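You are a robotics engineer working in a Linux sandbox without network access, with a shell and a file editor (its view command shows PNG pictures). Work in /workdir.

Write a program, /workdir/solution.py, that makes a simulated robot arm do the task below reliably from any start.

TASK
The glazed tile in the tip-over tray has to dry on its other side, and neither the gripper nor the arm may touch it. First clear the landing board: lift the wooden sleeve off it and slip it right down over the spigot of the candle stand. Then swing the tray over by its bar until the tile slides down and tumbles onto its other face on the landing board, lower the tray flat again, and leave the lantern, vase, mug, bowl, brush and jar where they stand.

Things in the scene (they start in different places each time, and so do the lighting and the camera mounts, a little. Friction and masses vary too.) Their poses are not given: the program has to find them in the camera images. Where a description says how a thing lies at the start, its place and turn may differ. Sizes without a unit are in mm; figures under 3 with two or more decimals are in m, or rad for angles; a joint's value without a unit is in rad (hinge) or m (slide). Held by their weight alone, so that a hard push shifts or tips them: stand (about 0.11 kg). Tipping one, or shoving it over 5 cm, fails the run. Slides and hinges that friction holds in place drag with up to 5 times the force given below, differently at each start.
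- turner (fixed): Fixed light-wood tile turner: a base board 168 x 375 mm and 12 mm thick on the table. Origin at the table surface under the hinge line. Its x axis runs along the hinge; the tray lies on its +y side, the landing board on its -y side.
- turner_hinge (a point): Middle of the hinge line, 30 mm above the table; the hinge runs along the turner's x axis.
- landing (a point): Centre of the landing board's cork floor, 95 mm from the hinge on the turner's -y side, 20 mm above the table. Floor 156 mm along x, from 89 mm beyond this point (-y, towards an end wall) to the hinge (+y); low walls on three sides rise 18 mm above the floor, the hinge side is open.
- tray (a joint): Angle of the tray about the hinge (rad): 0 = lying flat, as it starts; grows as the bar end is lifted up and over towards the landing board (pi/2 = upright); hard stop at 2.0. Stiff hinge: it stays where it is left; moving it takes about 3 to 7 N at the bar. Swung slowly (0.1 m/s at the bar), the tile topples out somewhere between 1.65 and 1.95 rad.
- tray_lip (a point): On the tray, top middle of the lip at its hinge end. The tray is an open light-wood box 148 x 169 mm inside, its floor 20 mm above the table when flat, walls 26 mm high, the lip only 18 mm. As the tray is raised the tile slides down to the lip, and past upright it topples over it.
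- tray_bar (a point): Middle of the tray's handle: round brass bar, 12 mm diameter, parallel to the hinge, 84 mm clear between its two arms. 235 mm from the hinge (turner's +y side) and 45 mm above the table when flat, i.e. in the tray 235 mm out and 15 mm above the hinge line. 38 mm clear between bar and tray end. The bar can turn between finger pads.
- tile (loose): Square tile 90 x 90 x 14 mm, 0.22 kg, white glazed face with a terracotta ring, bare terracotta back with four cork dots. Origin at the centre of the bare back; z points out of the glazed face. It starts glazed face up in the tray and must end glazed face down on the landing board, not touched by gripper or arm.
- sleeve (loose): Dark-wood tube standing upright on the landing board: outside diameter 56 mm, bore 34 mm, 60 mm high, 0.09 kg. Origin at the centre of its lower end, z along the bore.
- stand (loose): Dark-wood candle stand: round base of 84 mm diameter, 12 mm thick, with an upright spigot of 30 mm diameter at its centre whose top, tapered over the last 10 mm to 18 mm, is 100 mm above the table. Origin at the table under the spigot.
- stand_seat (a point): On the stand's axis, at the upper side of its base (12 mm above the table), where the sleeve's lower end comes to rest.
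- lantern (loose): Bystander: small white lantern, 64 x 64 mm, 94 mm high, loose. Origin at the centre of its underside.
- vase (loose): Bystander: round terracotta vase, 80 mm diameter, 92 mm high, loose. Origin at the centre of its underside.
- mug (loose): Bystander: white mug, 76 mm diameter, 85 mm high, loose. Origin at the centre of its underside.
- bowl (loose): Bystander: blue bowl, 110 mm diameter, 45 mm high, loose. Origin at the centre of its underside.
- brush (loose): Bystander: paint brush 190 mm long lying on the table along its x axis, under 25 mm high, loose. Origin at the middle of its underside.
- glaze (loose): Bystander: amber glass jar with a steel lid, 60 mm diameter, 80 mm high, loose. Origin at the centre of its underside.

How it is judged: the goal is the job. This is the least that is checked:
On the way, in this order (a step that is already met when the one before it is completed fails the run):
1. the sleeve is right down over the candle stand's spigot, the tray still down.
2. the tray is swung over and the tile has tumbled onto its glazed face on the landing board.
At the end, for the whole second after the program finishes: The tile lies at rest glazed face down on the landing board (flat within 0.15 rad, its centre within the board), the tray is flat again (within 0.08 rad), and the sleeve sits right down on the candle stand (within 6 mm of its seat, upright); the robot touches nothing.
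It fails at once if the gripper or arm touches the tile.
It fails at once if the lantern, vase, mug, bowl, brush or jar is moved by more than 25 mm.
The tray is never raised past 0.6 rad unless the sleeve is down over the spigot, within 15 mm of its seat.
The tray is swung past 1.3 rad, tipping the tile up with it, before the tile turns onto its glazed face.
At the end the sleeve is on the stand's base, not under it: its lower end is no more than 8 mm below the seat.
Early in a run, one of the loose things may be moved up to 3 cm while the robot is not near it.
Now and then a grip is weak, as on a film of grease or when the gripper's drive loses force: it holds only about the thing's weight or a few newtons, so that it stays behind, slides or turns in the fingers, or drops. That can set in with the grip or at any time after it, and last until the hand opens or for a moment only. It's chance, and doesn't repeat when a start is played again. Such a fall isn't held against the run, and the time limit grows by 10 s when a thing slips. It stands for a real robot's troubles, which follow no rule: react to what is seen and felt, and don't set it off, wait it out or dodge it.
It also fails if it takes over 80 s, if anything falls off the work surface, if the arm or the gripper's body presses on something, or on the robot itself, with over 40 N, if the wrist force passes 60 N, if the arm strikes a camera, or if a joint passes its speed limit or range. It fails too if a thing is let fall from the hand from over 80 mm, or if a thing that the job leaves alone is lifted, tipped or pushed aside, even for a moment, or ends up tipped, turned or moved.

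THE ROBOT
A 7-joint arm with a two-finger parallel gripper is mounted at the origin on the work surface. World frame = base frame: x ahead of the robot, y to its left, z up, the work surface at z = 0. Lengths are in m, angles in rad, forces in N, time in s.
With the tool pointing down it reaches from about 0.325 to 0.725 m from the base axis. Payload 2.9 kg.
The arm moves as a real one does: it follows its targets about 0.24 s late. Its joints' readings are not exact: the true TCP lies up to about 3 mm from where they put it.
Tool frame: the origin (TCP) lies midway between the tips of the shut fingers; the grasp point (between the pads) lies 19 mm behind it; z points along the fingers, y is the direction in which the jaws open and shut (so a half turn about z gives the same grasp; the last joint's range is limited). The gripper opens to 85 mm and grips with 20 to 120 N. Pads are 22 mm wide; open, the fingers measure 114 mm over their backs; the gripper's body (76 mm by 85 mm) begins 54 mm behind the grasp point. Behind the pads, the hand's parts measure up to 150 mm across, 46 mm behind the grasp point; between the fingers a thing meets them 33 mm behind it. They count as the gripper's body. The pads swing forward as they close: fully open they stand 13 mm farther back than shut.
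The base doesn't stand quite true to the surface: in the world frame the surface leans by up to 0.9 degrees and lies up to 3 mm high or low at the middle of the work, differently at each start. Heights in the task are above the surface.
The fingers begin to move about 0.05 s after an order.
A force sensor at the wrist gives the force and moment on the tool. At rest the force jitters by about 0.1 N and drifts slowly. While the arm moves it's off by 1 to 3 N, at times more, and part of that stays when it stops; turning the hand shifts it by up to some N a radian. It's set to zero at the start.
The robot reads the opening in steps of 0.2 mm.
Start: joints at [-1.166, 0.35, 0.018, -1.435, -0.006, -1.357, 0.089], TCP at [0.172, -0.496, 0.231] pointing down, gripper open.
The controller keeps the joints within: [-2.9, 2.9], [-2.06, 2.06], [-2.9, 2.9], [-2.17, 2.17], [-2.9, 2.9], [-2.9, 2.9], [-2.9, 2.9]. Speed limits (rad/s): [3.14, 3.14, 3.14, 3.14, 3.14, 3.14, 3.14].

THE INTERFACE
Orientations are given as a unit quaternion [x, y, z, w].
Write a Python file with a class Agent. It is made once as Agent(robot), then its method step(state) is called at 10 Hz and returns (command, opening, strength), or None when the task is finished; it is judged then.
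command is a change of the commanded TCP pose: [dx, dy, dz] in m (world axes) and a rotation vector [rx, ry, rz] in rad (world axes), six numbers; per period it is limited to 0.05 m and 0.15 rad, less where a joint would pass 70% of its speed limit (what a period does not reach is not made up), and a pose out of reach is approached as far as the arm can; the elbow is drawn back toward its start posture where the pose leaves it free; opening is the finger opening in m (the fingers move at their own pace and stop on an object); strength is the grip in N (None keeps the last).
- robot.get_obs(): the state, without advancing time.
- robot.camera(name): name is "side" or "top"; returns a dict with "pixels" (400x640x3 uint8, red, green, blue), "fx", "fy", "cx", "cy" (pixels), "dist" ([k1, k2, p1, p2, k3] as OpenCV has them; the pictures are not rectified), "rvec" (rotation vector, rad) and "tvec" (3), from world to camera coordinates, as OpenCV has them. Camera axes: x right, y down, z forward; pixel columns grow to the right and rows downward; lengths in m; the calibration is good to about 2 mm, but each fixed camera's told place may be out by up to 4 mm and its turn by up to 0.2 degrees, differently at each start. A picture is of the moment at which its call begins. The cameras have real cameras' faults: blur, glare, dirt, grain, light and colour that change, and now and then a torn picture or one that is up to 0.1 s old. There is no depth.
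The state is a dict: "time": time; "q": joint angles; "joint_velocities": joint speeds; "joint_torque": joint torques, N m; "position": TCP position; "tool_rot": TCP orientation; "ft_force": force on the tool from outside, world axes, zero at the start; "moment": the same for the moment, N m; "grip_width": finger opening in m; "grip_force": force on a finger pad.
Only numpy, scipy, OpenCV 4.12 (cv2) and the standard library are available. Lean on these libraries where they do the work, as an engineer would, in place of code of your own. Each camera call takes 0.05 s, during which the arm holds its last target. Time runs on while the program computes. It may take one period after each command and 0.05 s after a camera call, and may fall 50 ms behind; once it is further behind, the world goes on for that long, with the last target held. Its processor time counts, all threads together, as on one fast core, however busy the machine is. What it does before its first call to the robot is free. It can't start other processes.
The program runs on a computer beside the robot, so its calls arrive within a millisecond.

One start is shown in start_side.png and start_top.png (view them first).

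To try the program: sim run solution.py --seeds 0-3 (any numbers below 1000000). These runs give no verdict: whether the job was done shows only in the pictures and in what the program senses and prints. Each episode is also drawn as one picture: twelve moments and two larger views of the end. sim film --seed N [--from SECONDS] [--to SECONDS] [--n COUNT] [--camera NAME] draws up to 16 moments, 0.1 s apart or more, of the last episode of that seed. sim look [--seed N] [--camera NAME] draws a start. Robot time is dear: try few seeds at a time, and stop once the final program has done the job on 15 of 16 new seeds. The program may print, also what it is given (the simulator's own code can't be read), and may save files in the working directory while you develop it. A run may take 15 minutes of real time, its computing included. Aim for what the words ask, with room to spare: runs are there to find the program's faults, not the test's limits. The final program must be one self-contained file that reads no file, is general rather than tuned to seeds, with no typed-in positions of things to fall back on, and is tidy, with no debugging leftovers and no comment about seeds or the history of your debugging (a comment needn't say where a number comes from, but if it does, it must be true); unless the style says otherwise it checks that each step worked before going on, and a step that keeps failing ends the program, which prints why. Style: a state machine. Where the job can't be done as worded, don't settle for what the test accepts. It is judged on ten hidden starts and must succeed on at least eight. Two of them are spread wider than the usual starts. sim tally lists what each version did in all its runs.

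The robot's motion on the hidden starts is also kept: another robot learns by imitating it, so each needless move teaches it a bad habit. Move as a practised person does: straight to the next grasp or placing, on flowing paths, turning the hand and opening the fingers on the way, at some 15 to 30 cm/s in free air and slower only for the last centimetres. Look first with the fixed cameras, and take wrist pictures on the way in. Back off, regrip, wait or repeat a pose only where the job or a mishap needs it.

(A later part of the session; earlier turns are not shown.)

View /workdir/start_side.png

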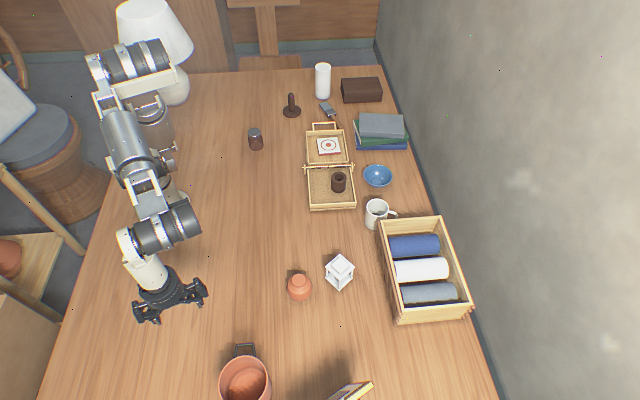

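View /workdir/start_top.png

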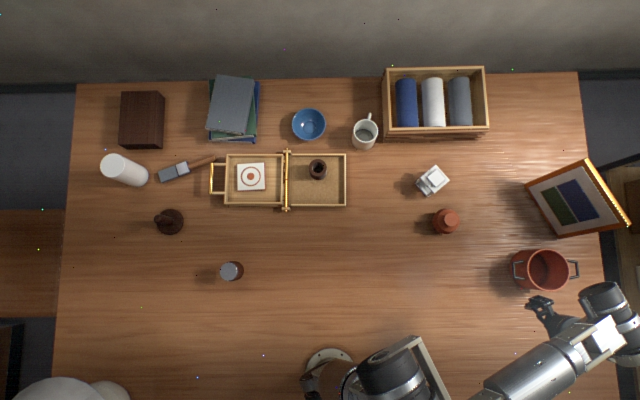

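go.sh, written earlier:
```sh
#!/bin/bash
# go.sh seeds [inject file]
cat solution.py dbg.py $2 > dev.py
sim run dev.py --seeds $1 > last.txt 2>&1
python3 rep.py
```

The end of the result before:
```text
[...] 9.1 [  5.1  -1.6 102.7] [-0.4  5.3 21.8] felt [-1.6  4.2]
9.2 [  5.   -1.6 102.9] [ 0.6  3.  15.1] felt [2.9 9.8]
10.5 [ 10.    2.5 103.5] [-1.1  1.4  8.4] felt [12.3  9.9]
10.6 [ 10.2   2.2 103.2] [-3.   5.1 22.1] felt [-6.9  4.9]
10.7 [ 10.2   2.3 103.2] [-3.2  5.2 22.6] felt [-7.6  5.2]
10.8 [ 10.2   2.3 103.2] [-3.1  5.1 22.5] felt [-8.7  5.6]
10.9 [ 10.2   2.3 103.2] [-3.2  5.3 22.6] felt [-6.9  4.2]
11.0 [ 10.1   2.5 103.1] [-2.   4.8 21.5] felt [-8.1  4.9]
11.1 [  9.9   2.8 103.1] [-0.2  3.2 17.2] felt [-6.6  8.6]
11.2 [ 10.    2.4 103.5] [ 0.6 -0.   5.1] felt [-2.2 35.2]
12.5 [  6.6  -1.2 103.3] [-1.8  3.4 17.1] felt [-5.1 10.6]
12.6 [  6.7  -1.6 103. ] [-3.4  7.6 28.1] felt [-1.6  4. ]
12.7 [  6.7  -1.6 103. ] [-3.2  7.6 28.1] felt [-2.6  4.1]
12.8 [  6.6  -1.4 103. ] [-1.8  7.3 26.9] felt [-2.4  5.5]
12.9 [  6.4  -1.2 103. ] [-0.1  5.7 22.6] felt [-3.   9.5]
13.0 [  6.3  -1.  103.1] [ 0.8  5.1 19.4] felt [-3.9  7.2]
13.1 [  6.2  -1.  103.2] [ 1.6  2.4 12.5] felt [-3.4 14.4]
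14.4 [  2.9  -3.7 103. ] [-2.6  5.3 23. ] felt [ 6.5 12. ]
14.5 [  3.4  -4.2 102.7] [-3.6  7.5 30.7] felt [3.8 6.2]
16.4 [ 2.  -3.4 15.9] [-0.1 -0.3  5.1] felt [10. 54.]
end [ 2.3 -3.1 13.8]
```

```bash
cd /workdir && wc -l solution.py && sed -n 1,480p solution.py
```

```bash
cd /workdir && sed -n 481,1000p solution.py
```

```bash
cd /workdir && cat go.sh dbg.py inj3.py rep.py ed.py; sim tally
```

```text
1017 solution.py
"""Slip the sleeve over the candle stand, then turn the tile over with the tip-over tray.

Things are found by fitting their outlines to the pictures of both fixed cameras.
The job is a state machine (class Agent): each state is a generator that yields once
per control period and returns the name of the next state.
A hand pose is (x, y, z, jaw, lean): the TCP, the bearing of the line along which the
jaws shut, and the hand's tilt about that line (0 = pointing down).
"""
from collections import Counter, deque, namedtuple
from itertools import product

import cv2
import numpy as np
from scipy.spatial.transform import Rotation

cv2.setNumThreads(1)

DT = 0.1
UP = np.array([0.0, 0.0, 1.0])
LEVEL = np.array([1.0, 1.0, 0.0])
CAMERAS = ("top", "side")

# Round things, as stacks of cones (z0, r0, z1, r1).
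SLEEVE = [(0, 0.028, 0.060, 0.028)]
STAND = [(0, 0.042, 0.012, 0.042), (0.012, 0.015, 0.090, 0.015), (0.090, 0.015, 0.100, 0.009)]
SEATED = STAND + [(0.012, 0.028, 0.072, 0.028)]
VASE = [(0, 0.027, 0.040, 0.040), (0.040, 0.040, 0.075, 0.026), (0.075, 0.020, 0.092, 0.020)]
LANTERN = [(0, 0.038, 0.075, 0.038), (0.075, 0.025, 0.094, 0.020)]  # also matches the mug
JAR_LID = [(0.072, 0.030, 0.080, 0.030)]
SLEEVE_RADIUS, BORE_RADIUS, SLEEVE_LENGTH = 0.028, 0.017, 0.060
SEAT_Z, SPIGOT_Z = 0.012, 0.100

# The turner, in its own frame; the lines are its pale rims, arms and rods.
HINGE = np.array([0.0, 0.0, 0.030])
BAR = np.array([0.0, 0.235, 0.015])  # from the hinge, tray flat
FLOOR_Z, TILE_TOP_Z = 0.020, 0.034
LANDING = np.array([0.0, -0.095, FLOOR_Z])
TRAY_LINES = [((-0.077, 0.188, 0.046), (0.077, 0.188, 0.046)), ((-0.042, 0.235, 0.047), (0.042, 0.235, 0.047))]
BOARD_LINES = [((-0.081, -0.187, 0.038), (0.081, -0.187, 0.038)), ((-0.1, 0, 0.032), (0.1, 0, 0.032))]
for side in (-1, 1):
    TRAY_LINES += [((side * 0.077, 0.016, 0.046), (side * 0.077, 0.188, 0.046)),
                   ((side * 0.046, 0.195, 0.048), (side * 0.046, 0.230, 0.048))]
    BOARD_LINES += [((side * 0.081, -0.020, 0.038), (side * 0.081, -0.187, 0.038))]
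HARD_STOP, FLAT = 2.0, 0.055

# The hand.
PAD_BACK = 0.019      # grasp point behind the TCP
SENSOR_BACK = 0.186   # force sensor behind the TCP
WRIST_BACK = 0.313    # wrist joint behind the TCP
WIDE, OFF_SLEEVE, ON_SLEEVE, OFF_BAR = 0.085, 0.072, 0.040, 0.034
SLEEVE_GRIP, BAR_GRIP = 50.0, 60.0
SLEEVE_BITE = 0.020   # TCP below the sleeve's top; any deeper and the spigot meets the palm
BAR_BITE = 0.026      # TCP below the bar, tray flat
BAR_ROLL = 0.004      # the bar rolls this far towards the finger tips for each radian of the tray

# Motion.
START_POSE = (0.172, -0.496, 0.231, 0.334, 0.0)
SHOULDER = np.array([0.0, 0.0, 0.228])
WRIST_REACH = (0.42, 0.78)  # from the shoulder, with the elbow clear of its limits
CRUISE, ACCEL, TURN_RATE = 0.28, 0.7, 1.1
CLEAR_Z = 0.140       # lowest point of hand or sleeve when crossing the table
RAISING = ([1.2, 1.5, 1.96, 2.0], [0.16, 0.10, 0.10, 0.04])    # tray angles, and the bar's speed there
LOWERING = ([0.02, 0.35, 1.0, 1.5], [0.03, 0.19, 0.19, 0.15])
HOVER = 0.016         # sleeve above the spigot before it is lowered
MAX_VISITS = 5        # a state entered more often than this ends the program

# Plan of the part of the table that is searched.
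CELL = 0.005
PLAN = np.stack(np.meshgrid(np.arange(0.15, 0.85, CELL), np.arange(-0.68, 0.68, CELL), [0.0],
                            indexing="ij"), -1)[:, :, 0]


# What is matched to a picture: convex point clouds, and (rim, outward normal) of each mouth of a bore.
Body = namedtuple("Body", "solids mouths")


class Failure(Exception):
    """The job can't go on; the message says why."""


# ---------------------------------------------------------------- geometry

def norm(v):
    return np.linalg.norm(v, axis=-1)


def unit(v):
    return v / np.maximum(norm(v), 1e-9)[..., None]


def limited(v, most):
    return v * min(1.0, most / max(norm(v), 1e-9))


def heading(angle):
    return np.array([np.cos(angle), np.sin(angle), 0.0])


def bearing(p):
    return np.arctan2(p[1], p[0])


def turned(axis, angle):
    return Rotation.from_euler(axis, angle).as_matrix()


def hand_frame(jaw, lean):
    """Tool axes as columns. A positive lean puts the wrist on the side heading(jaw - 90 deg)."""
    down = np.array([[0.0, -1, 0], [-1, 0, 0], [0, 0, -1]])
    return turned("z", jaw) @ turned("x", lean) @ down


def grid(half, step):
    """Square grid of level shifts."""
    a = np.arange(-round(half / step), round(half / step) + 1) * step
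    return np.stack(np.meshgrid(a, a, [0.0], indexing="ij"), -1).reshape(-1, 3)


def box(x, y, z):
    return np.stack(np.meshgrid(x, y, z), -1).reshape(-1, 3)


def round_body(shape, origin, axis=UP):
    a = unit(np.cross(axis, heading(0) if abs(axis[2]) > 0.5 else UP))
    angles = np.linspace(0, 2 * np.pi, 32, endpoint=False)
    ring = np.outer(np.cos(angles), a) + np.outer(np.sin(angles), np.cross(axis, a))
    solids = [origin + np.vstack([z0 * axis + r0 * ring, z1 * axis + r1 * ring]) for z0, r0, z1, r1 in shape]
    ends = ((0, -axis), (SLEEVE_LENGTH, axis)) if shape is SLEEVE else ()
    return Body(solids, [(origin + z * axis + BORE_RADIUS * ring, out) for z, out in ends])


def along(lines, step=0.008):
    """Points along lines, and the lines' directions there."""
    points, directions = [], []
    for a, b in np.array(lines):
        n = max(int(norm(b - a) / step), 2)
        points.append(a + np.outer((np.arange(n) + 0.5) / n, b - a))
        directions.append(np.tile(unit(b - a), (n, 1)))
    return np.vstack(points), np.vstack(directions)


def timed_path(points, speeds, end_speed=0.0, corner=0.07):
    """Round the corners of a polyline, with a top speed for each leg; return times and positions."""
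    points = np.array(points)
    pieces, caps, start = [], [], points[0]
    for i, speed in enumerate(speeds):
        knot = enter = leave = points[i + 1]
        if i + 2 < len(points):
            enter = knot + limited(0.6 * (points[i] - knot), corner)
            leave = knot + limited(0.4 * (points[i + 2] - knot), corner)
        u = np.linspace(0, 1, 40)[:, None]
        pieces += [start + u * (enter - start), (1 - u) ** 2 * enter + 2 * u * (1 - u) * knot + u ** 2 * leave]
        caps += [np.full(40, speed), np.linspace(speed, speeds[min(i + 1, len(speeds) - 1)], 40)]
        start = leave
    path, v = np.vstack(pieces), np.concatenate(caps)
    keep = np.r_[True, norm(np.diff(path, axis=0)) > 1e-6]
    path, v = path[keep], v[keep]
    if len(path) < 3:
        return np.array([0.0, DT]), points[[0, -1]]
    steps = np.diff(path, axis=0)
    ds = norm(steps)
    bend = 2 * norm(np.diff(unit(steps), axis=0)) / (ds[1:] + ds[:-1])
    v[1:-1] = np.minimum(v[1:-1], np.maximum(np.sqrt(1.5 * ACCEL / (bend + 1e-6)), 0.05))
    v[0], v[-1] = 0.0, end_speed
    for i in range(1, len(v)):
        v[i] = min(v[i], np.sqrt(v[i - 1] ** 2 + 2 * ACCEL * ds[i - 1]))
    for i in range(len(v) - 2, -1, -1):
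        v[i] = min(v[i], np.sqrt(v[i + 1] ** 2 + 2 * ACCEL * ds[i]))
    return np.r_[0, np.cumsum(2 * ds / (v[1:] + v[:-1]))], path


# ---------------------------------------------------------------- vision

def sample(image, uv):
    return cv2.remap(image, uv.astype(np.float32), None, cv2.INTER_LINEAR, borderMode=cv2.BORDER_REPLICATE)


class View:
    """A calibrated picture. Tints are mixes of log colour, so that their edges don't depend on the light."""

    TINTS = {"dark": (-0.5, -0.5, 0), "pale": (-0.5, 1.5, 0), "white": (-1.5, 0, 1.5), "red": (3, -3, 0)}

    def __init__(self, name, frames, bias):
        cal = frames[0]
        self.name, self.bias = name, bias
        self.rot = cv2.Rodrigues(np.asarray(cal["rvec"], float))[0]
        self.eye = -self.rot.T @ np.asarray(cal["tvec"], float)
        self.focal, self.centre = np.array([cal["fx"], cal["fy"]]), np.array([cal["cx"], cal["cy"]])
        self.dist = cal["dist"]
        pixels = cal["pixels"]
        if len(frames) == 3:  # the median drops a torn frame
            a, b, c = (f["pixels"] for f in frames)
            pixels = np.maximum(np.minimum(a, b), np.minimum(np.maximum(a, b), c))
        self.log = cv2.log(cv2.GaussianBlur(pixels.astype(np.float32), (0, 0), 0.7) + 12.0)
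        self.tints = {}

    def tint(self, name):
        if name not in self.tints:
            self.tints[name] = cv2.transform(self.log, np.array([self.TINTS[name]], np.float32))
        return self.tints[name]

    def project(self, points):
        p = (points + self.bias - self.eye) @ self.rot.T
        x, y = p[..., 0] / p[..., 2], p[..., 1] / p[..., 2]
        k1, k2, p1, p2, k3 = self.dist
        r = x * x + y * y
        k = 1 + r * (k1 + r * (k2 + r * k3))
        u = x * k + 2 * p1 * x * y + p2 * (r + 2 * x * x)
        v = y * k + 2 * p2 * x * y + p1 * (r + 2 * y * y)
        return np.stack([u, v], -1) * self.focal + self.centre

    def plan(self, tint, z):
        """The picture laid onto PLAN at height z."""
        return sample(self.tint(tint), self.project(PLAN + z * UP))

    def hull(self, points):
        return cv2.convexHull(self.project(points).astype(np.float32))[:, 0]

    def outline(self, body, screens=()):
        """Pixels and outward normals of a body's silhouette and mouths, less what the screens hide."""
        solids, screens = [self.hull(p) for p in body.solids], [self.hull(p) for p in screens]
        loops = [(hull, 1.5, screens + [h for h in solids if h is not hull]) for hull in solids]
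        loops += [(self.hull(rim), 0.8, screens) for rim, out in body.mouths if unit(self.eye - rim[0]) @ out > 0.4]
        pixels, normals = [], []
        for hull, spacing, in_front in loops:
            loop = np.vstack([hull, hull[:1]])
            s = np.r_[0, np.cumsum(norm(np.diff(loop, axis=0)))]
            at = np.linspace(0, s[-1], max(int(s[-1] / spacing), 8), endpoint=False)
            uv = np.stack([np.interp(at, s, loop[:, k]) for k in (0, 1)], -1)
            n = unit(np.roll(uv, -1, 0) - np.roll(uv, 1, 0))[:, ::-1] * [1, -1]
            free = [all(cv2.pointPolygonTest(h, tuple(p), False) < 0 for h in in_front) for p in uv + 0.5 * n]
            pixels.append(uv[free])
            normals.append(n[free])
        return np.vstack(pixels), np.vstack(normals)

    def edge_scores(self, tint, body, shifts, screens=(), reach=1.6):
        """For each shift of a thing, how well (-1 to 1) the tint falls off across its outline."""
        uv, n = self.outline(body, screens)
        if len(uv) < 12:
            return np.zeros(len(shifts), np.float32)
        image, middle = self.tint(tint), body.solids[0].mean(0)
        at = (uv + (self.project(middle + shifts) - self.project(middle))[:, None]).astype(np.float32)
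        n = (reach * n).astype(np.float32)
        t = n[:, ::-1] * np.float32([-1, 1])
        across = sample(image, at - n) - sample(image, at + n)
        lengthwise = sample(image, at - t) - sample(image, at + t)
        return (across / (np.abs(across) + 2 * np.abs(lengthwise) + 0.12)).mean(1)

    def fit(self, tint, body, half, screens=()):
        """Best level shift of a thing within +-half, and its score."""
        shift = np.zeros(3)
        for shifts, reach in ((grid(half, 0.003), 1.6), (grid(0.0025, 0.0005), 1.2)):
            scores = self.edge_scores(tint, body, shift + shifts, screens, reach)
            shift = shift + shifts[scores.argmax()]
        return shift, scores.max()

    def ridge_scores(self, points, directions, shifts=np.zeros((1, 3))):
        """For each shift of some lines, how well (-1 to 1) they lie on pale ridges."""
        image, uv = self.tint("pale"), self.project(points)
        n = 2.2 * unit(self.project(points + 1e-3 * directions) - uv)[:, ::-1] * [-1, 1]
        slopes = np.stack([self.project(points + 1e-3 * e) - uv for e in np.eye(3)]) * 1e3
        at = uv + np.tensordot(shifts, slopes, 1)
        ridge = sample(image, at) - 0.5 * (sample(image, at + n) + sample(image, at - n))
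        return (ridge / (np.abs(ridge) + 0.25)).mean(1)


def fuse(views, places, spread):
    """One place from each camera's, by least squares that leave the table's height a little free."""
    rows, values = [UP / 0.0025], [0.0]
    for view, place in zip(views, places):
        ray = place - view.eye
        slant = -ray[:2] / ray[2]
        for k in (0, 1):
            weight = 1 / (spread * (1 + slant[k] ** 2))
            rows.append((np.eye(3)[k] + slant[k] * UP) * weight)
            values.append(place[k] * weight)
    return np.linalg.lstsq(np.array(rows), np.array(values), rcond=None)[0] + places[0][2] * UP


def blob_map(views, tint, z, radius):
    """Over PLAN, how much the cameras agree on a tinted blob at height z."""
    sigma, total = 0.55 * radius / CELL, 0
    for view in views:
        f = view.plan(tint, z)
        total = total + np.tanh(5 * (cv2.GaussianBlur(f, (0, 0), sigma) - cv2.GaussianBlur(f, (0, 0), 2.5 * sigma)))
    return cv2.GaussianBlur(total, (0, 0), 1.5)


def peaks(strength):
    """Places of a map's local maxima that lie around the robot's reach, strongest first."""
    radius = norm(PLAN)
    top = (strength == cv2.dilate(strength, np.ones((9, 9)))) & (strength > 0) & (radius > 0.28) & (radius < 0.83)
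    return PLAN[top][np.argsort(-strength[top])]


def match(views, tint, body, half=0.021):
    """Score and level shift of the best match of a thing in all views at once."""
    shifts = grid(half, 0.003)
    n = round(np.sqrt(len(shifts)))
    scores = sum(cv2.dilate(v.edge_scores(tint, body, shifts).reshape(n, n), np.ones((3, 3))) for v in views)
    scores = cv2.GaussianBlur(scores, (3, 3), 0) / len(views)
    return scores.max(), shifts[scores.argmax()]


def matches(views, tint, shape, places, half=0.021):
    """(score, place) of an upright round thing near each of the places, best first."""
    found = [match(views, tint, round_body(shape, p), half) for p in places]
    return sorted(((score, p + shift) for (score, shift), p in zip(found, places)), key=lambda m: -m[0])


class Thing:
    """A dark round thing, with how each camera sees it, so that either one alone can follow it."""

    def __init__(self, views, shape, place, axis=UP):
        self.shape, self.axis = shape, axis
        fits = [v.fit("dark", round_body(shape, place, axis), 0.009) for v in views]
        self.place = fuse(views, [place + shift for shift, _ in fits], 0.0015)
        self.offset = {v.name: place + shift - self.place for v, (shift, _) in zip(views, fits)}
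        self.least = {v.name: max(0.3, 0.65 * score) for v, (_, score) in zip(views, fits)}

    def body(self, view):
        return round_body(self.shape, self.place + self.offset[view.name], self.axis)

    def shift_in(self, view, screens):
        """How far the thing has moved, or None if this view doesn't show it well."""
        body = self.body(view)
        if len(view.outline(body, screens)[0]) < 0.45 * len(view.outline(body)[0]):
            return None
        shift, score = view.fit("dark", body, 0.036, screens)
        stay, stay_score = view.fit("dark", body, 0.0, screens)
        if stay_score > 0.85 * score:
            shift, score = stay, stay_score
        return shift if score > self.least[view.name] else None


class Turner:
    """The turner's pose, and what can be seen of its tray and the tile."""

    def __init__(self):
        self.origin, self.yaw, self.rot = None, None, None
        self.templates = {}
        points = along(TRAY_LINES + BOARD_LINES, 0.002)[0]
        for yaw in np.radians(np.arange(-75, 76, 3)):
            cells = np.round((points @ turned("z", yaw).T)[:, :2] / CELL).astype(int) + 52
            template = np.zeros((105, 105), np.float32)
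            template[tuple(cells.T)] = 1
            self.templates[yaw] = cv2.GaussianBlur(template, (0, 0), 0.7) / template.sum()

    def locate(self, views):
        """Find the turner; return how far from it each camera sees it."""
        ridges = 0
        for view in views:
            f = view.plan("pale", 0.042)
            f = f - cv2.GaussianBlur(f, (0, 0), 2)
            ridges = ridges + np.clip(f / (np.sqrt(cv2.GaussianBlur(f * f, (0, 0), 14)) + 0.01), -1.5, 1.5)
        maps = {yaw: cv2.filter2D(ridges, -1, t, borderType=cv2.BORDER_CONSTANT) for yaw, t in self.templates.items()}
        yaw = max(maps, key=lambda a: maps[a].max())
        origin = PLAN.reshape(-1, 3)[maps[yaw].argmax()]
        origins, yaws, scores = zip(*(self.refine(view, origin, yaw) for view in views))
        if np.mean(scores) < 0.3 or norm(origins[0] - origins[1]) > 0.02:
            return None
        self.origin, self.yaw = fuse(views, origins, 0.0027), np.mean(yaws)
        self.rot = turned("z", self.yaw)
        return [o - self.origin for o in origins]

    @staticmethod
    def refine(view, origin, yaw):
        points, directions = along(TRAY_LINES + BOARD_LINES)
        for shifts, turn in ((grid(0.012, 0.002), 0.02), (grid(0.002, 0.0005), 0.005)):
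            yaws = yaw + turn * np.arange(-3, 4)
            scores = np.array([view.ridge_scores(points @ r.T + origin, directions @ r.T, shifts)
                               for r in turned("z", yaws)])
            i, j = np.unravel_index(scores.argmax(), scores.shape)
            yaw, origin = yaws[i], origin + shifts[j]
        return origin, yaw, scores.max()

    def world(self, p):
        return p @ self.rot.T + self.origin

    def local(self, p):
        return (p - self.origin) @ self.rot

    def covers(self, p, margin=0.0):
        q = self.local(p)
        return (np.abs(q[..., 0]) < 0.084 + margin) & (np.abs(q[..., 1]) < 0.19 + margin)

    def bar(self, angle):
        return self.world(HINGE + turned("x", angle) @ BAR)

    def tangent(self, angle):
        return self.rot @ unit(np.cross(heading(0), turned("x", angle) @ BAR))

    def angle_at(self, p):
        """The tray's angle when the bar is at p."""
        q = self.local(p) - HINGE
        return np.arctan2(q[2], q[1]) - np.arctan2(BAR[2], BAR[1])

    def tray_angle(self, views, near):
        """The tray's angle as seen. The arm hides a steep tray from the top camera."""
        views = [v for v in views if v.name == "side" or near < 1.1]
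        points, directions = along(TRAY_LINES)
        angles = np.arange(max(near - 0.45, 0), min(near + 0.45, HARD_STOP) + 0.005, 0.01)
        scores = [sum(v.ridge_scores(self.world((points - HINGE) @ r.T + HINGE), directions @ (self.rot @ r).T)[0]
                      for v in views) for r in turned("x", angles)]
        return angles[np.argmax(scores)]

    def tile_contrast(self, view, tint, side):
        """How much a patch of the tile's size stands out in a tint on the tray's (+1) or landing's (-1) floor."""
        floor = box(np.linspace(-0.068, 0.068, 35), side * np.linspace(0.02, 0.17, 38), [TILE_TOP_Z])
        values = sample(view.tint(tint), view.project(self.world(floor))[None])
        return np.percentile(values, 80) - np.percentile(values, 40)

    def tile_landed(self, view):
        return self.tile_contrast(view, "red", -1) > 0.2

    def tile_in_tray(self, view):
        return self.tile_contrast(view, "white", 1) > 0.25


# ---------------------------------------------------------------- the arm

class Arm:
    """The commanded pose and grip, and what the robot senses."""

    def __init__(self, state):
        self.time, self.place = state["time"], np.array(state["position"])
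        self.sense(state)
        # Commands are changes of the controller's target, which the resting arm misses by some mm.
        self.pose = np.array(START_POSE)
        if norm(self.place - self.pose[:3]) > 0.015:
            self.pose = np.r_[self.place, bearing(-self.frame[:, 1]), 0.0]
        self.sent_place, self.sent_frame = self.pose[:3].copy(), hand_frame(*self.pose[3:])
        self.recent, self.astray = deque(maxlen=7), False
        self.opening, self.strength = WIDE, SLEEVE_GRIP

    def sense(self, state):
        self.velocity = (state["position"] - self.place) / max(state["time"] - self.time, DT)
        self.time, self.place = state["time"], np.array(state["position"])
        self.frame = Rotation.from_quat(state["tool_rot"]).as_matrix()
        self.force, self.moment = np.array(state["ft_force"]), np.array(state["moment"])
        self.width, self.squeeze = state["grip_width"], state["grip_force"]

    def resync(self):
        """The controller drops what it can't reach: notice when the free arm is off its recent commands."""
        places, frames = zip(*self.recent)
        off = self.place - np.clip(self.place, np.min(places, 0) - 0.01, np.max(places, 0) + 0.01)
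        twist = min(Rotation.from_matrix(self.frame @ np.transpose(frames, (0, 2, 1))).as_rotvec(), key=norm)
        twist = twist - limited(twist, 0.03 if np.allclose(frames[0], frames[-1], atol=0.01) else 0.12)
        self.astray = norm(off) > 0.004
        self.sent_place = self.sent_place + 0.25 * off
        self.sent_frame = Rotation.from_rotvec(0.25 * twist).as_matrix() @ self.sent_frame

    def command(self):
        self.recent.append((self.pose[:3].copy(), hand_frame(*self.pose[3:])))
        self.astray = False
        if norm(self.force) < 6:
            self.resync()
        move = limited(self.pose[:3] - self.sent_place, 0.05)
        turn = limited(Rotation.from_matrix(hand_frame(*self.pose[3:]) @ self.sent_frame.T).as_rotvec(), 0.15)
        self.sent_place = self.sent_place + move
        self.sent_frame = Rotation.from_rotvec(turn).as_matrix() @ self.sent_frame
        return np.r_[move, turn], self.opening, self.strength

    def halt(self):
        """Stop against something that has been met."""
        self.pose[:3] = self.place

    def coast(self):
        """Stop in free air, where the arm's lag will carry it."""
        self.pose[:3] = self.place + 0.2 * self.velocity

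    def screens(self):
        """Fingers and body as convex parts that hide what is behind them."""
        half = self.width / 2
        parts = [box((-0.014, 0.014), (s * half, s * (half + 0.02)), (0, -0.06)) for s in (-1, 1)]
        parts.append(box((-0.04, 0.04), (-0.065, 0.065), (-0.06, -0.14)))
        parts.append(box((-0.04, 0.04), (-0.04, 0.04), (-0.14, -WRIST_BACK)))
        return [p @ self.frame.T + self.place for p in parts]

    def follow(self, points, speeds, turn=None, trim=None, end_speed=0.0):
```

```text
        """Step along a path, yielding the level distance left to its end.

        turn is the (jaw, lean) to take on the way; trim() says how far the goal has moved meanwhile.
        """
        times, path = timed_path([self.pose[:3], *points], speeds, end_speed)
        turn_from = self.pose[3:].copy()
        turn_by = np.zeros(2) if turn is None else np.array(turn) - turn_from
        high = times[path[:, 2] >= min(CLEAR_Z - 0.02, path[:, 2].max())]
        turn_start, turn_span = high[0], max(0.9 * (high[-1] - high[0]), DT)
        extra = max(1.5 * norm(turn_by) / TURN_RATE - turn_span, 0.0) if norm(turn_by) > 0.02 else 0.0
        times = times + extra * np.clip((times - turn_start) / turn_span, 0, 1)
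        clock, last, offset, held = 0.0, self.time - DT, np.zeros(3), 0
        while clock < times[-1]:
            if self.astray and held < 20:  # don't go on, least of all downwards, until back on the path
                held, last = held + 1, self.time
            clock, last = clock + min(self.time - last, 1.5 * DT), self.time
            if trim and clock > turn_start:
                offset = offset + limited(trim() - offset, 0.008)
            u = np.clip((clock - turn_start) / (turn_span + extra), 0, 1)
            self.pose[:3] = np.array([np.interp(clock, times, c) for c in path.T]) + offset
            self.pose[3:] = turn_from + turn_by * u * u * (3 - 2 * u)
            yield norm((path[-1] + offset - self.place) * LEVEL)
        if turn is not None:
            self.pose[3:] = turn

    def move(self, points, speeds, turn=None):
        for _ in self.follow(points, speeds, turn):
            yield

    def route(self, goal, height):
        """Points and speeds that lead up, across at a height, and down, slowly at the last, onto the goal."""
        here = self.pose[:3]
        above = goal * LEVEL + height * UP
        points = [above, goal + min(0.025, 0.5 * (height - goal[2])) * UP, goal]
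        if here[2] < height - 0.01 and norm((goal - here) * LEVEL) > 0.02:
            points.insert(0, here * LEVEL + height * UP)
        return points, [CRUISE] * (len(points) - 2) + [0.2, 0.08]

    def settle(self, within):
        """Let the arm catch up, leading it on if joint friction holds it short; return whether it got near."""
        goal = self.pose[:3].copy()
        for tick in range(15):
            if norm(goal - self.place) < within:
                break
            if tick > 1 and norm(self.velocity) < 0.04:
                self.pose[:3] += limited(0.3 * (goal - self.place), 0.003)
            yield
        return norm(goal - self.place) < 2 * within

    def shut(self, opening, strength):
        self.opening, self.strength = opening, strength
        for tick in range(12):
            before = self.width
            yield
            if tick > 0 and abs(self.width - before) < 0.002:
                return

    def let_go(self, opening):
        self.opening = opening
        for _ in range(8):
            yield
            if self.width > opening - 0.005:
                return


# ---------------------------------------------------------------- the job

class Agent:
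    def __init__(self, robot):
        self.robot = robot
        self.arm = None
        self.turner = Turner()
        self.bias = {name: np.zeros(3) for name in CAMERAS}
        self.sleeve = self.stand = None
        self.bystanders = []
        self.dark_at_start = None
        self.foot = None          # the held sleeve's lower end, in the tool frame
        self.upright_lean = 0.0   # the hand's lean at which the held sleeve is upright
        self.nudge = np.zeros(3)  # where the spigot was felt, from where it is seen
        self.tray_angle = 0.0
        self.give = np.zeros(3)   # where the bar's arc is felt, from where it is seen
        self.rest_force = None    # the force reading before the bar is gripped
        self.tipped = False
        self.states = {
            "survey": self.survey, "pick sleeve": self.pick_sleeve, "carry sleeve": self.carry_sleeve,
            "thread sleeve": self.thread_sleeve, "find sleeve": self.find_sleeve,
            "grip bar": self.grip_bar, "swing tray": self.swing_tray, "lower tray": self.lower_tray,
            "find bar": self.find_bar, "inspect": self.inspect,
        }
        self.machine = self.run()

    def step(self, state):
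        if self.arm is None:
            self.arm = Arm(state)
        self.arm.sense(state)
        try:
            next(self.machine)
        except StopIteration:
            return None
        return self.arm.command()

    def run(self):
        state, visits = "survey", Counter()
        try:
            while state != "done":
                visits[state] += 1
                if visits[state] > MAX_VISITS:
                    raise Failure(f"'{state}' keeps failing")
                print(f"{self.arm.time:5.1f} s  {state}")
                state = yield from self.states[state]()
            print(f"{self.arm.time:5.1f} s  done")
        except Failure as why:
            print(f"{self.arm.time:5.1f} s  stopped: {why}")

    # ---- looking

    def look(self, name, frames=1):
        return View(name, [self.robot.camera(name) for _ in range(frames)], self.bias[name])

    def look_both(self, frames=1):
        return [self.look(name, frames) for name in CAMERAS]

    def track(self, thing, camera, screens=()):
        """Follow a thing that may have been moved; a move counts if a second picture bears it out."""
        screens = [*self.arm.screens(), *screens]
        shift = thing.shift_in(self.look(camera), screens)
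        if shift is None:
            return False
        if norm(shift) < 0.003:
            thing.place = thing.place + 0.3 * shift
            return True
        again = thing.shift_in(self.look(camera), screens)
        if again is None or norm(again - shift) > 0.003:
            return False
        thing.place = thing.place + (shift + again) / 2
        return True

    def off_turner(self, places):
        return places[~self.turner.covers(places, 0.02)]

    def find_bystanders(self, views):
        self.bystanders = []
        for tint, shape, z, count in (("red", VASE, 0.045, 1), ("white", LANTERN, 0.045, 4), ("white", JAR_LID, 0.08, 1)):
            places = self.off_turner(peaks(blob_map(views, tint, z, shape[0][3])))
            places = places[norm(places - self.stand.place) > 0.06][:8]
            self.bystanders += [p for score, p in matches(views, tint, shape, places)[:count] if score > 0.3]

    def fallen_sleeve(self, views, lost_at):
        """The sleeve, upright or lying, wherever something dark has turned up; None if it isn't seen."""
        def best_of(poses, half):
            found = [(match(views, "dark", round_body(SLEEVE, c - SLEEVE_LENGTH / 2 * a, a), half), c, a)
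                     for c, a in poses]
            (score, shift), centre, axis = max(found, key=lambda f: f[0][0])
            return score, centre + shift, axis

        dark = blob_map(views, "dark", 0.035, SLEEVE_RADIUS)
        on_landing = self.turner.covers(PLAN) & (self.turner.local(PLAN)[..., 1] < 0)
        places = peaks(dark - np.where(on_landing, 0, np.maximum(self.dark_at_start, 0)))
        places = [p for p in places if all(norm(p - other) > 0.045 for other in [*self.bystanders, self.stand.place])]
        candidates = []
        for place in places[:4]:
            floors = [0.0]
            if self.turner.covers(place):
                floors = [FLOOR_Z, TILE_TOP_Z] if self.turner.local(place)[1] > 0 else [FLOOR_Z]
            poses = [(place + (z + SLEEVE_LENGTH / 2) * UP, UP) for z in floors]
            poses += [(place + (z + SLEEVE_RADIUS) * UP, heading(a)) for z in floors for a in np.arange(0, np.pi, 0.2)]
            candidates.append(best_of(poses, 0.021))
        if not candidates:
            return None
        score, centre, axis = max(candidates, key=lambda c: c[0] - 0.3 * norm((c[1] - lost_at) * LEVEL))
        if axis is not UP:  # one end may rest on a wall
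            score, centre, axis = best_of(
                [(centre + SLEEVE_LENGTH / 2 * abs(np.sin(pitch)) * UP, unit(heading(bearing(axis) + a) + pitch * UP))
                 for a, pitch in product(np.linspace(-0.3, 0.3, 7), (0, -0.3, 0.3))], 0.009)
        return Thing(views, SLEEVE, centre - SLEEVE_LENGTH / 2 * axis, axis) if score > 0.36 else None

    # ---- choosing how to hold the hand

    def awkwardness(self, place, jaw, lean, obstacles):
        """Cost of a hand pose: its nearness to obstacles, to the table's cluttered ends and to the arm's limits."""
        back = -hand_frame(jaw, lean)[:, 2]
        spots = [(s * 0.045 * heading(jaw), 0.02) for s in (-1, 0, 1)]
        spots += [(d * back, 0.04) for d in (0.07, 0.14) if lean]
        room = min((norm((o - place - spot) * LEVEL) - r - 0.045 for o in obstacles for spot, r in spots), default=1)
        wrist = place + WRIST_BACK * back
        reach, twist = norm(wrist - SHOULDER), abs(bearing(wrist) + np.pi / 2 - jaw)
        return (150 * max(0.012 - room, 0) + 20 * max(abs(wrist[1]) - 0.5, 0)
                + 20 * max(twist - (2.0 if lean else 2.4), 0) + 100 * abs(reach - np.clip(reach, *WRIST_REACH)))

    def plan_grasp(self):
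        """For the sleeve as it stands or lies: TCP, (jaw, lean), its lower end and the lean that holds it upright."""
        sleeve, obstacles = self.sleeve, [*self.bystanders, self.stand.place]
        if sleeve.axis is UP:
            tcp = sleeve.place + (SLEEVE_LENGTH - SLEEVE_BITE) * UP
            jaw = min(np.arange(-0.6, 2.6, 0.05),
                      key=lambda j: self.awkwardness(tcp, j, 0, obstacles) + 0.5 * abs(j - 0.2)
                      + self.awkwardness(self.stand.place, j, 0, self.bystanders))
            return tcp, (jaw, 0.0), sleeve.place, 0.0
        # A lying sleeve is gripped aslant near one end, so that a turn about the jaws stands it up.
        centre = sleeve.place + SLEEVE_LENGTH / 2 * sleeve.axis
        options = []
        for half_turns, side, slant in product(range(-2, 2), (-1, 1), (0.8, 0.65, 0.5)):
            jaw = bearing(sleeve.axis) + (half_turns + 0.5) * np.pi
            near_end = sleeve.axis * np.sign(sleeve.axis @ heading(jaw - side * np.pi / 2))
            lean = side * (slant - np.arcsin(near_end[2]))
            tcp = centre + 0.018 * near_end + 0.008 * UP + PAD_BACK * hand_frame(jaw, lean)[:, 2]
            cost = self.awkwardness(tcp, jaw, lean, obstacles) + 0.3 * abs(jaw - self.arm.pose[3]) - 2 * slant
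            options.append((cost, tcp, (jaw, lean), centre - SLEEVE_LENGTH / 2 * near_end, side * (slant - np.pi / 2)))
        best = min(options, key=lambda o: o[0])[1:]
        if self.awkwardness(best[0], *best[1], self.bystanders) > 6:
            raise Failure("the sleeve lies where the hand has no room to grip it")
        return best

    def plan_threading(self):
        """(jaw, lean) that holds the sleeve upright over the stand, turned as little as there is room for."""
        jaw, tcp = self.arm.pose[3], self.stand.place + SLEEVE_LENGTH * UP
        return min(jaw + np.arange(-60, 61) * 0.05, key=lambda j: abs(j - jaw)
                   + self.awkwardness(tcp, j, self.upright_lean, self.bystanders)), self.upright_lean

    # ---- feeling

    def holds_sleeve(self):
        return 0.046 < self.arm.width < 0.0575

    def holds_bar(self):
        return 0.006 < self.arm.width < 0.018 and self.arm.squeeze > 10

    def sleeve_foot(self):
        return self.arm.place + self.arm.frame @ self.foot

    def held_sleeve(self):
        return round_body([(-0.003, 0.032, 0.063, 0.032)], self.sleeve_foot()).solids

    def contact_offset(self, force, moment):
        """Level offset from the sleeve's axis of the point at which its lower end is pushed up."""
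        lever = self.arm.frame @ (self.foot + SENSOR_BACK * UP)
        moment = moment - np.cross(lever, force)
        return np.array([-moment[1], moment[0], 0.0]) / force[2]

    # ---- states: the sleeve

    def survey(self):
        """Find the turner, the sleeve, the stand and the bystanders."""
        for _ in range(3):
            views = self.look_both(3)
            biases = self.turner.locate(views)
            if biases is not None:
                break
            yield
        else:
            raise Failure("the turner is not seen")
        for view, bias in zip(views, biases):
            view.bias = self.bias[view.name] = view.bias + bias
        sleeve = matches(views, "dark", SLEEVE, [self.turner.world(LANDING)], 0.075)[0]
        stand = matches(views, "dark", STAND, self.off_turner(peaks(blob_map(views, "dark", 0.01, 0.042)))[:14])[0]
        if min(sleeve[0], stand[0]) < 0.3:
            print("the sleeve or the stand is not seen clearly")
            yield
            return "survey"
        self.sleeve, self.stand = Thing(views, SLEEVE, sleeve[1]), Thing(views, STAND, stand[1])
        self.find_bystanders(views)
        self.dark_at_start = blob_map(views, "dark", 0.035, SLEEVE_RADIUS)
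        return "pick sleeve"

    def pick_sleeve(self):
        arm, sleeve = self.arm, self.sleeve
        tcp, turn, foot, self.upright_lean = self.plan_grasp()
        seen = sleeve.place
        looks = [(0.32, "top"), (0.24, "side"), (0.06, "side")]
        arm.opening = WIDE
        points, speeds = arm.route(tcp, CLEAR_Z + 0.01)
        if turn[1]:  # lean only once above the sleeve: on the way the elbow would reach its limit
            above = tcp * LEVEL + CLEAR_Z * UP
            yield from arm.move([above + 0.04 * UP], [CRUISE], (turn[0], 0.0))
            yield from arm.move([above], [CRUISE], turn)
            yield from arm.settle(0.008)
            points, speeds, looks = [tcp + 0.06 * UP, tcp], [0.15, 0.06], looks[-1:]
        rest = arm.force
        for left in arm.follow(points, speeds, turn, lambda: sleeve.place - seen):
            if norm(arm.force - rest) > 10:
                arm.halt()
                print("the fingers met something on the way to the sleeve")
                return "find sleeve"
            if looks and left < looks[0][0] and arm.place[2] > tcp[2] + 0.06:
                self.track(sleeve, looks.pop(0)[1])
            yield
        arm.pose[:3] = tcp + sleeve.place - seen
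        if not (yield from arm.settle(0.005)):
            print("the hand does not get down to the sleeve")
            return "find sleeve"
        yield from arm.shut(ON_SLEEVE, SLEEVE_GRIP)
        if not self.holds_sleeve():
            print("the fingers did not close squarely on the sleeve")
            return "find sleeve"
        # The jaws have centred the sleeve: how far it slid shows the cameras' error along them.
        view = self.look("side")
        shifts = np.outer(np.linspace(-0.008, 0.008, 33), heading(turn[0]))
        scores = view.edge_scores("dark", sleeve.body(view), shifts, arm.screens(), 1.2)
        slid = shifts[scores.argmax()] if scores.max() > 0.3 else np.zeros(3)
        self.foot = arm.frame.T @ (foot + sleeve.place - seen + slid - arm.place)
        self.nudge = np.zeros(3)
        return "carry sleeve"

    def carry_sleeve(self):
        arm, stand = self.arm, self.stand
        turn = self.plan_threading()
        seen = stand.place
        hover = seen + (SPIGOT_Z + HOVER) * UP - hand_frame(*turn) @ self.foot
        height = hover[2] + CLEAR_Z - SPIGOT_Z - HOVER
        points = [arm.pose[:3] * LEVEL + height * UP, hover * LEVEL + height * UP, hover]
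        looks, sighted = [(np.inf, "top"), (0.20, "side"), (0.07, "side")], False
        speeds = [0.08 if self.upright_lean else 0.2, CRUISE, 0.07]
        for left in arm.follow(points, speeds, turn, lambda: stand.place - seen, end_speed=0.04):
            if norm(arm.force) > 25:
                arm.halt()
                print("the hand is caught on something")
                return "find sleeve"
            if not self.holds_sleeve():
                arm.coast()
                print("the sleeve slipped out of the fingers")
                return "find sleeve"
            if looks and left < looks[0][0]:
                sighted = self.track(stand, looks.pop(0)[1], self.held_sleeve())
            yield
        for camera in ("side", "top"):
            sighted = sighted or self.track(stand, camera, self.held_sleeve())
        return "thread sleeve"

    def thread_sleeve(self):
        """Lower the sleeve over the spigot until it is felt to sit on the base."""
        arm = self.arm
        hang = hand_frame(*arm.pose[3:]) @ self.foot
        aim, ground = (self.stand.place + self.nudge - hang) * LEVEL, self.stand.place[2]
        rest_force, rest_moment, lead, waited, pressed = arm.force, arm.moment, np.zeros(3), 0, []
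        while len(pressed) < 4:
            height, commanded = self.sleeve_foot()[2] - ground, arm.pose[2] + hang[2] - ground
            if not self.holds_sleeve():
                arm.coast()
                print("the sleeve slipped out of the fingers")
                return "find sleeve"
            push = arm.force[2] - rest_force[2]
            if height < SEAT_Z + 0.012 and (push > 3 or commanded < SEAT_Z - 0.022):
                arm.halt()
                yield from arm.let_go(OFF_SLEEVE)
                return "grip bar"
            if push < 1.5:
                rest_force, rest_moment = 0.7 * rest_force + 0.3 * arm.force, 0.7 * rest_moment + 0.3 * arm.moment
            arm.pose[:3] += limited(aim + lead - arm.pose[:3] * LEVEL, 0.008)
            if push > 5:  # ease off, and give the taper a moment to draw the stand in
                pressed.append((push, self.contact_offset(arm.force - rest_force, arm.moment - rest_moment)))
                arm.pose[2] = arm.place[2] - 0.002
            elif commanded < SEAT_Z - 0.022:
                raise Failure("the arm does not follow the sleeve down")
            elif SPIGOT_Z < commanded < SPIGOT_Z + 0.012 and norm(aim - arm.place * LEVEL) > 0.0035 and waited < 15:
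                waited += 1
                if waited > 4:
                    lead = lead + 0.2 * (aim - arm.place * LEVEL)
            else:
                arm.pose[2] -= DT * np.interp(commanded, [0.024, 0.048, 0.072, 0.084], [0.025, 0.11, 0.11, 0.04])
            yield
        print("the sleeve caught on the spigot")
        felt = max(pressed, key=lambda p: p[0])[1]
        missed_by = arm.place * LEVEL - aim
        yield from arm.move([arm.pose[:3] * LEVEL + (ground + SPIGOT_Z + HOVER - hang[2]) * UP], [0.1])
        yield from arm.settle(0.005)
        seen = self.stand.place
        self.track(self.stand, "side", self.held_sleeve())
        if norm(self.stand.place - seen) < 0.005:
            self.nudge = self.nudge + missed_by + unit(felt) * np.clip(norm(felt) - 0.011, 0.005, 0.014)
        return "thread sleeve"

    def find_sleeve(self):
        """After a miss or a slip: look where the sleeve stood, or else draw aside and search the table."""
        arm = self.arm
        lost_at = arm.place
        yield from arm.let_go(OFF_SLEEVE if lost_at[2] < SPIGOT_Z and arm.width < OFF_SLEEVE else WIDE)
        here = arm.pose[:3] * LEVEL
        if self.sleeve.axis is UP and norm(here - self.sleeve.place * LEVEL) < 0.05:
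            yield from arm.move([here + max(CLEAR_Z, arm.pose[2]) * UP], [0.2])
            yield from arm.settle(0.01)
            if self.track(self.sleeve, "side"):
                return "pick sleeve"
        for side in (-1, 1) if lost_at[1] > -0.1 else (1, -1):
            rise, front = arm.pose[:3] * LEVEL + 0.2 * UP, 0.45 * heading(side * 0.2) + 0.2 * UP
            lookout = 0.4 * heading(side) + 0.2 * UP
            points = [rise, front, lookout] if abs(bearing(rise) - side) > 1.4 else [rise, lookout]
            yield from arm.move(points, [CRUISE] * len(points), (np.pi / 2 + 0.5 * side, 0.0))
            yield from arm.settle(0.02)
            earlier = None
            for _ in range(6):
                views = self.look_both(3)
                bare, seated = (matches(views, "dark", s, [self.stand.place], 0.036)[0] for s in (STAND, SEATED))
                if seated[0] > max(bare[0], 0.36):
                    return "grip bar"
                found = self.fallen_sleeve(views, lost_at)
                if found is None:
                    break
                if found.axis is UP or earlier and norm(found.place - earlier.place) < 0.004:
                    self.sleeve, self.stand = found, Thing(views, STAND, bare[1])
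                    return "pick sleeve"
                earlier = found  # a lying sleeve may still be rolling
                yield
        raise Failure("the sleeve is not seen at rest anywhere within reach")

    # ---- states: the tray

    def bar_tcp(self, angle):
        return self.turner.bar(angle) - (BAR_BITE - BAR_ROLL * angle) * UP + self.give

    def bar_angle(self):
        return self.turner.angle_at(self.arm.place + (BAR_BITE - BAR_ROLL * self.tray_angle) * UP - self.give)

    def bar_opening(self):
        """There is little room between the bar and the tray's end until the tray is steep."""
        return np.interp(self.tray_angle, [0.7, 1.0], [OFF_BAR, OFF_SLEEVE])

    def grip_bar(self):
        arm = self.arm
        if arm.pose[4]:  # the sleeve was retrieved with a leaning hand, which may have nudged the tray
            yield from arm.move([arm.pose[:3] * LEVEL + 0.2 * UP], [0.2], (arm.pose[3], 0.0))
            self.tray_angle = self.turner.tray_angle(self.look_both(), 0.0)
        self.give = self.give * LEVEL
        tcp = self.bar_tcp(self.tray_angle)
        near = norm((tcp - arm.place) * LEVEL) < 0.06
        height = max(tcp[2] + 0.05, arm.pose[2] if near else CLEAR_Z)
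        self.rest_force = arm.force
        for _ in arm.follow(*arm.route(tcp, height), (self.turner.yaw + np.pi / 2, 0.0)):
            if near or arm.place[2] > SPIGOT_Z + 0.02:
                arm.opening = self.bar_opening()
            if norm(arm.force - self.rest_force) > 10:
                arm.halt()
                print("the fingers met something on the way to the bar")
                return "find bar"
            yield
        yield from arm.settle(0.006)
        self.rest_force = arm.force
        yield from arm.shut(0.0, BAR_GRIP)
        if not self.holds_bar():
            print("the fingers missed the bar")
            return "find bar"
        self.give = self.give + arm.place - tcp
        return "lower tray" if self.tipped else "swing tray"

    def turn_tray(self, goal, speeds, stop_from):
        """Lead the bar round the hinge, yielding to sideways force; return whether it is still in hand.

        Past the angle stop_from, a force well above the hinge's drag is the end of the tray's travel.
        """
        arm, angle = self.arm, self.tray_angle
        sign, speed, ease, drag, waited = np.sign(goal - angle), 0.0, np.zeros(3), None, 0
        while waited < 4:
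            force = arm.force - self.rest_force
            if not self.holds_bar():
                arm.coast()
                print("the bar slipped out of the fingers")
                return False
            if norm(force) > 45:
                arm.halt()
                print("the tray resists too hard")
                return False
            self.tray_angle = self.bar_angle()
            tangent = self.turner.tangent(self.tray_angle)
            resistance = -sign * force @ tangent
            if sign * (self.tray_angle - stop_from) < 0:
                drag = resistance if drag is None else 0.7 * drag + 0.3 * resistance
            elif resistance > (12 if drag is None else max(drag, 4)) + 5:
                arm.halt()
                break
            radial = np.cross(tangent, self.turner.rot[:, 0])
            self.give = self.give + 0.25 * ((arm.place - self.bar_tcp(self.tray_angle)) @ radial) * radial
            ease += 0.3 * (2e-4 * (force - (force @ tangent) * tangent) - ease)
            left = abs(goal - angle) * norm(BAR)
            speed = min(speed + ACCEL * DT, np.interp(angle, *speeds), left / DT)
            angle += sign * speed * DT / norm(BAR)
            waited += left < 1e-6
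            arm.pose[:3] = self.bar_tcp(angle) + ease
            arm.pose[2] = max(arm.pose[2], self.turner.origin[2] + 0.006)
            yield
        return True

    def swing_tray(self):
        for goal in (HARD_STOP - 0.005, HARD_STOP + 0.06):  # the tray trails the command a little
            held = yield from self.turn_tray(goal, RAISING, 1.85)
            if not held:
                return "find bar"
            for _ in range(3):
                if self.turner.tile_landed(self.look("side")):
                    self.tipped = True
                    return "lower tray"
                yield
        print("the tile is not seen on the landing board; lowering the tray for a clear view")
        self.tipped = True
        return "lower tray"

    def lower_tray(self):
        held = yield from self.turn_tray(-0.018, LOWERING, 0.1)
        if not held:
            return "find bar"
        self.arm.halt()
        return "inspect"

    def find_bar(self):
        """After a miss or a slip: ease the fingers off the bar, which may have slid in deep, and look for it."""
        arm = self.arm
        arm.opening = self.bar_opening()
        clear = self.bar_tcp(self.tray_angle)[2] + 0.06
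        for tick in range(40):
            yield
            force = arm.force - self.rest_force
            arm.pose[:3] += limited(3e-4 * (force - limited(force, 3)), 0.005)
            if tick > 2 and norm(force) < 10:
                if arm.place[2] > clear - 0.015:
                    break
                arm.pose[2] = min(arm.pose[2] + 0.008, arm.place[2] + 0.03, clear)
        else:
            raise Failure("the fingers do not come clear of the bar")
        self.tray_angle = self.turner.tray_angle(self.look_both(), self.tray_angle)
        return "inspect" if self.tipped and self.tray_angle < FLAT else "grip bar"

    def inspect(self):
```

```text
#!/bin/bash
# go.sh seeds [inject file]
cat solution.py dbg.py $2 > dev.py
sim run dev.py --seeds $1 > last.txt 2>&1
python3 rep.py

# ---- development wrapper
import pickle as _pk, time as _tm, builtins as _b
_A=Agent; _LOG=[]; _PICS=[]; _TXT=[]
def print(*a): _TXT.append(' '.join(map(str,a))); _b.print(*a)
np.set_printoptions(precision=1,suppress=True)
_si=Thing.shift_in
def _si2(s,v,sc):
    r=_si(s,v,sc); _TXT.append('   t%.1f track %s %s %s'%(_LOG[-1]['time'],'stand' if s.shape is STAND else 'sleeve',v.name,None if r is None else r[:2]*1e3)); return r
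Thing.shift_in=_si2
_tl=Turner.tile_contrast
def _tl2(s,v,t,y):
    r=_tl(s,v,t,y); _TXT.append('   tile %s %s %.2f'%(t,v.name,r)); return r
Turner.tile_contrast=_tl2
_ta=Turner.tray_angle
def _ta2(s,v,n):
    r=_ta(s,v,n); _TXT.append('   tray seen %.2f near %.2f'%(r,n)); return r
Turner.tray_angle=_ta2
class _R:
    def __init__(s,r): s.r=r
    def camera(s,n): c=s.r.camera(n); _PICS.append((_LOG[-1]['time'],n,c)); return c
class Agent(_A):
    def __init__(s,r): super().__init__(_R(r)); s.raw=r; s.t0=None; s.n=0
    def step(s,st):
        _LOG.append(dict(st)); o=super().step(st)
        state=[t for t in _TXT if ' s  ' in t][-1].split(' s  ')[1]
        _LOG[-1].update(pose=s.arm.pose.copy(),state=state,give=s.give.copy(),ang=s.tray_angle,foot=s.foot,stand=s.stand and s.stand.place)
        if o is not None and INJECT: o=INJECT(s,st,state,o)
        if o is None:
            for n in CAMERAS: s.robot.camera(n)
            n='data/cap_%d.pkl'%_tm.time_ns()
            _pk.dump(dict(log=_LOG,pics=_PICS[:6]+_PICS[6:][-40:],txt=_TXT,bias=s.bias,tur=(s.turner.origin,s.turner.yaw),by=s.bystanders),open('/workdir/'+n,'wb')); _b.print(n)
        return o
INJECT=None
_I={}
def INJECT(s,st,state,o):
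    k=int(s.turner.origin[0]*1e5)%5 if s.turner.origin is not None else 0
    _I.setdefault(state,st['time']); dt=st['time']-_I[state]
    if state=='lower tray' and 1.3+.3*k<dt<1.6+.3*k: return o[0],.022,o[2]
    if state=='swing tray' and .3+.7*k<dt<.6+.7*k: return o[0],.022,o[2]
    if state=='carry sleeve' and dt<.05: s.foot=s.foot+s.arm.frame.T@(.013*heading(1.3*k))
    return o
import re,os,pickle,numpy as np
np.set_printoptions(precision=1,suppress=True,linewidth=200)
for l in open('last.txt'):
    m=re.match(r'seed (\d+):',l)
    if m: seed=int(m.group(1))
    m=re.search(r'(data/cap_\d+.pkl)',l)
    if m:
        f='data/r%d.pkl'%seed; os.rename(m.group(1),f); d=pickle.load(open(f,'rb')); L=d['log']
        print('   ',' | '.join(t.strip() for t in d['txt']))
        T=[l for l in L if l['state']=='thread sleeve']
        if T:
            F=np.array([l['ft_force']-T[0]['ft_force'] for l in T]); z=np.array([l['position'][2] for l in T])
            print('    thread: end z %.1f foot'%(z.min()*1e3),T[0]['foot']*1e3,'jaw %.2f'%T[0]['pose'][3],'stand',T[0]['stand'][:2]*100,'Fmax high',abs(F[z>z.min()+.015]).max(0) if (z>z.min()+.015).any() else '','Fmax',abs(F).max(0))
        for st in('swing tray','lower tray'):
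            T=[l for l in L if l['state']==st]
            if T: print('   ',st,'give',T[0]['give']*1e3,T[-1]['give']*1e3,'ang %.2f'%T[-1]['ang'],'Fmax %.0f'%max(np.linalg.norm(l['ft_force']) for l in T),end='')
        print()
    elif l.startswith('seed') or 'peaks' in l or 'rror' in l or 'File' in l: print(l.rstrip().replace("(forces smoothed over 0.04 s; joint_speed as a share of its limit)",""))
s=open('solution.py').read()
def rep(a,b,n=1):
    global s
    assert s.count(a)==n,(s.count(a),a)
    s=s.replace(a,b)
versions 1-8: 59 runs
version 9, dev.py: 6 runs, on seeds 105,107,111,113-115; peak wrist force 60 N, highest fall 108 mm, largest shift of a thing to be left alone 15 mm
version 10, dev.py: 1 runs, on seeds 111; peak wrist force 11 N, highest fall 0 mm, largest shift of a thing to be left alone 0 mm
version 11, dev.py: 1 runs, on seeds 111; peak wrist force 10 N, highest fall 0 mm, largest shift of a thing to be left alone 0 mm
version 12, dev.py: 1 runs, on seeds 111; peak wrist force 10 N, highest fall 0 mm, largest shift of a thing to be left alone 0 mm
version 13, dev.py: 1 runs, on seeds 111; peak wrist force 20 N, highest fall 1 mm, largest shift of a thing to be left alone 0 mm
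version 14, dev.py: 1 runs, on seeds 111; peak wrist force 21 N, highest fall 22 mm, largest shift of a thing to be left alone 0 mm
version 15, dev.py: 1 runs, on seeds 111; peak wrist force 56 N, highest fall 30 mm, largest shift of a thing to be left alone 0 mm
version 16, dev.py: 1 runs, on seeds 111; peak wrist force 33 N, highest fall 28 mm, largest shift of a thing to be left alone 0 mm
version 17, dev.py: 1 runs, on seeds 111; peak wrist force 21 N, highest fall 28 mm, largest shift of a thing to be left alone 0 mm
version 18, dev.py: 1 runs, on seeds 111; peak wrist force 21 N, highest fall 26 mm, largest shift of a thing to be left alone 0 mm
version 19, dev.py: 5 runs, on seeds 111,113,115-117; peak wrist force 61 N, highest fall 97 mm, largest shift of a thing to be left alone 0 mm
version 20, dev.py: 5 runs, on seeds 115,118-121; peak wrist force 34 N, highest fall 29 mm, largest shift of a thing to be left alone 0 mm
The program as it stands hasn't run.
```

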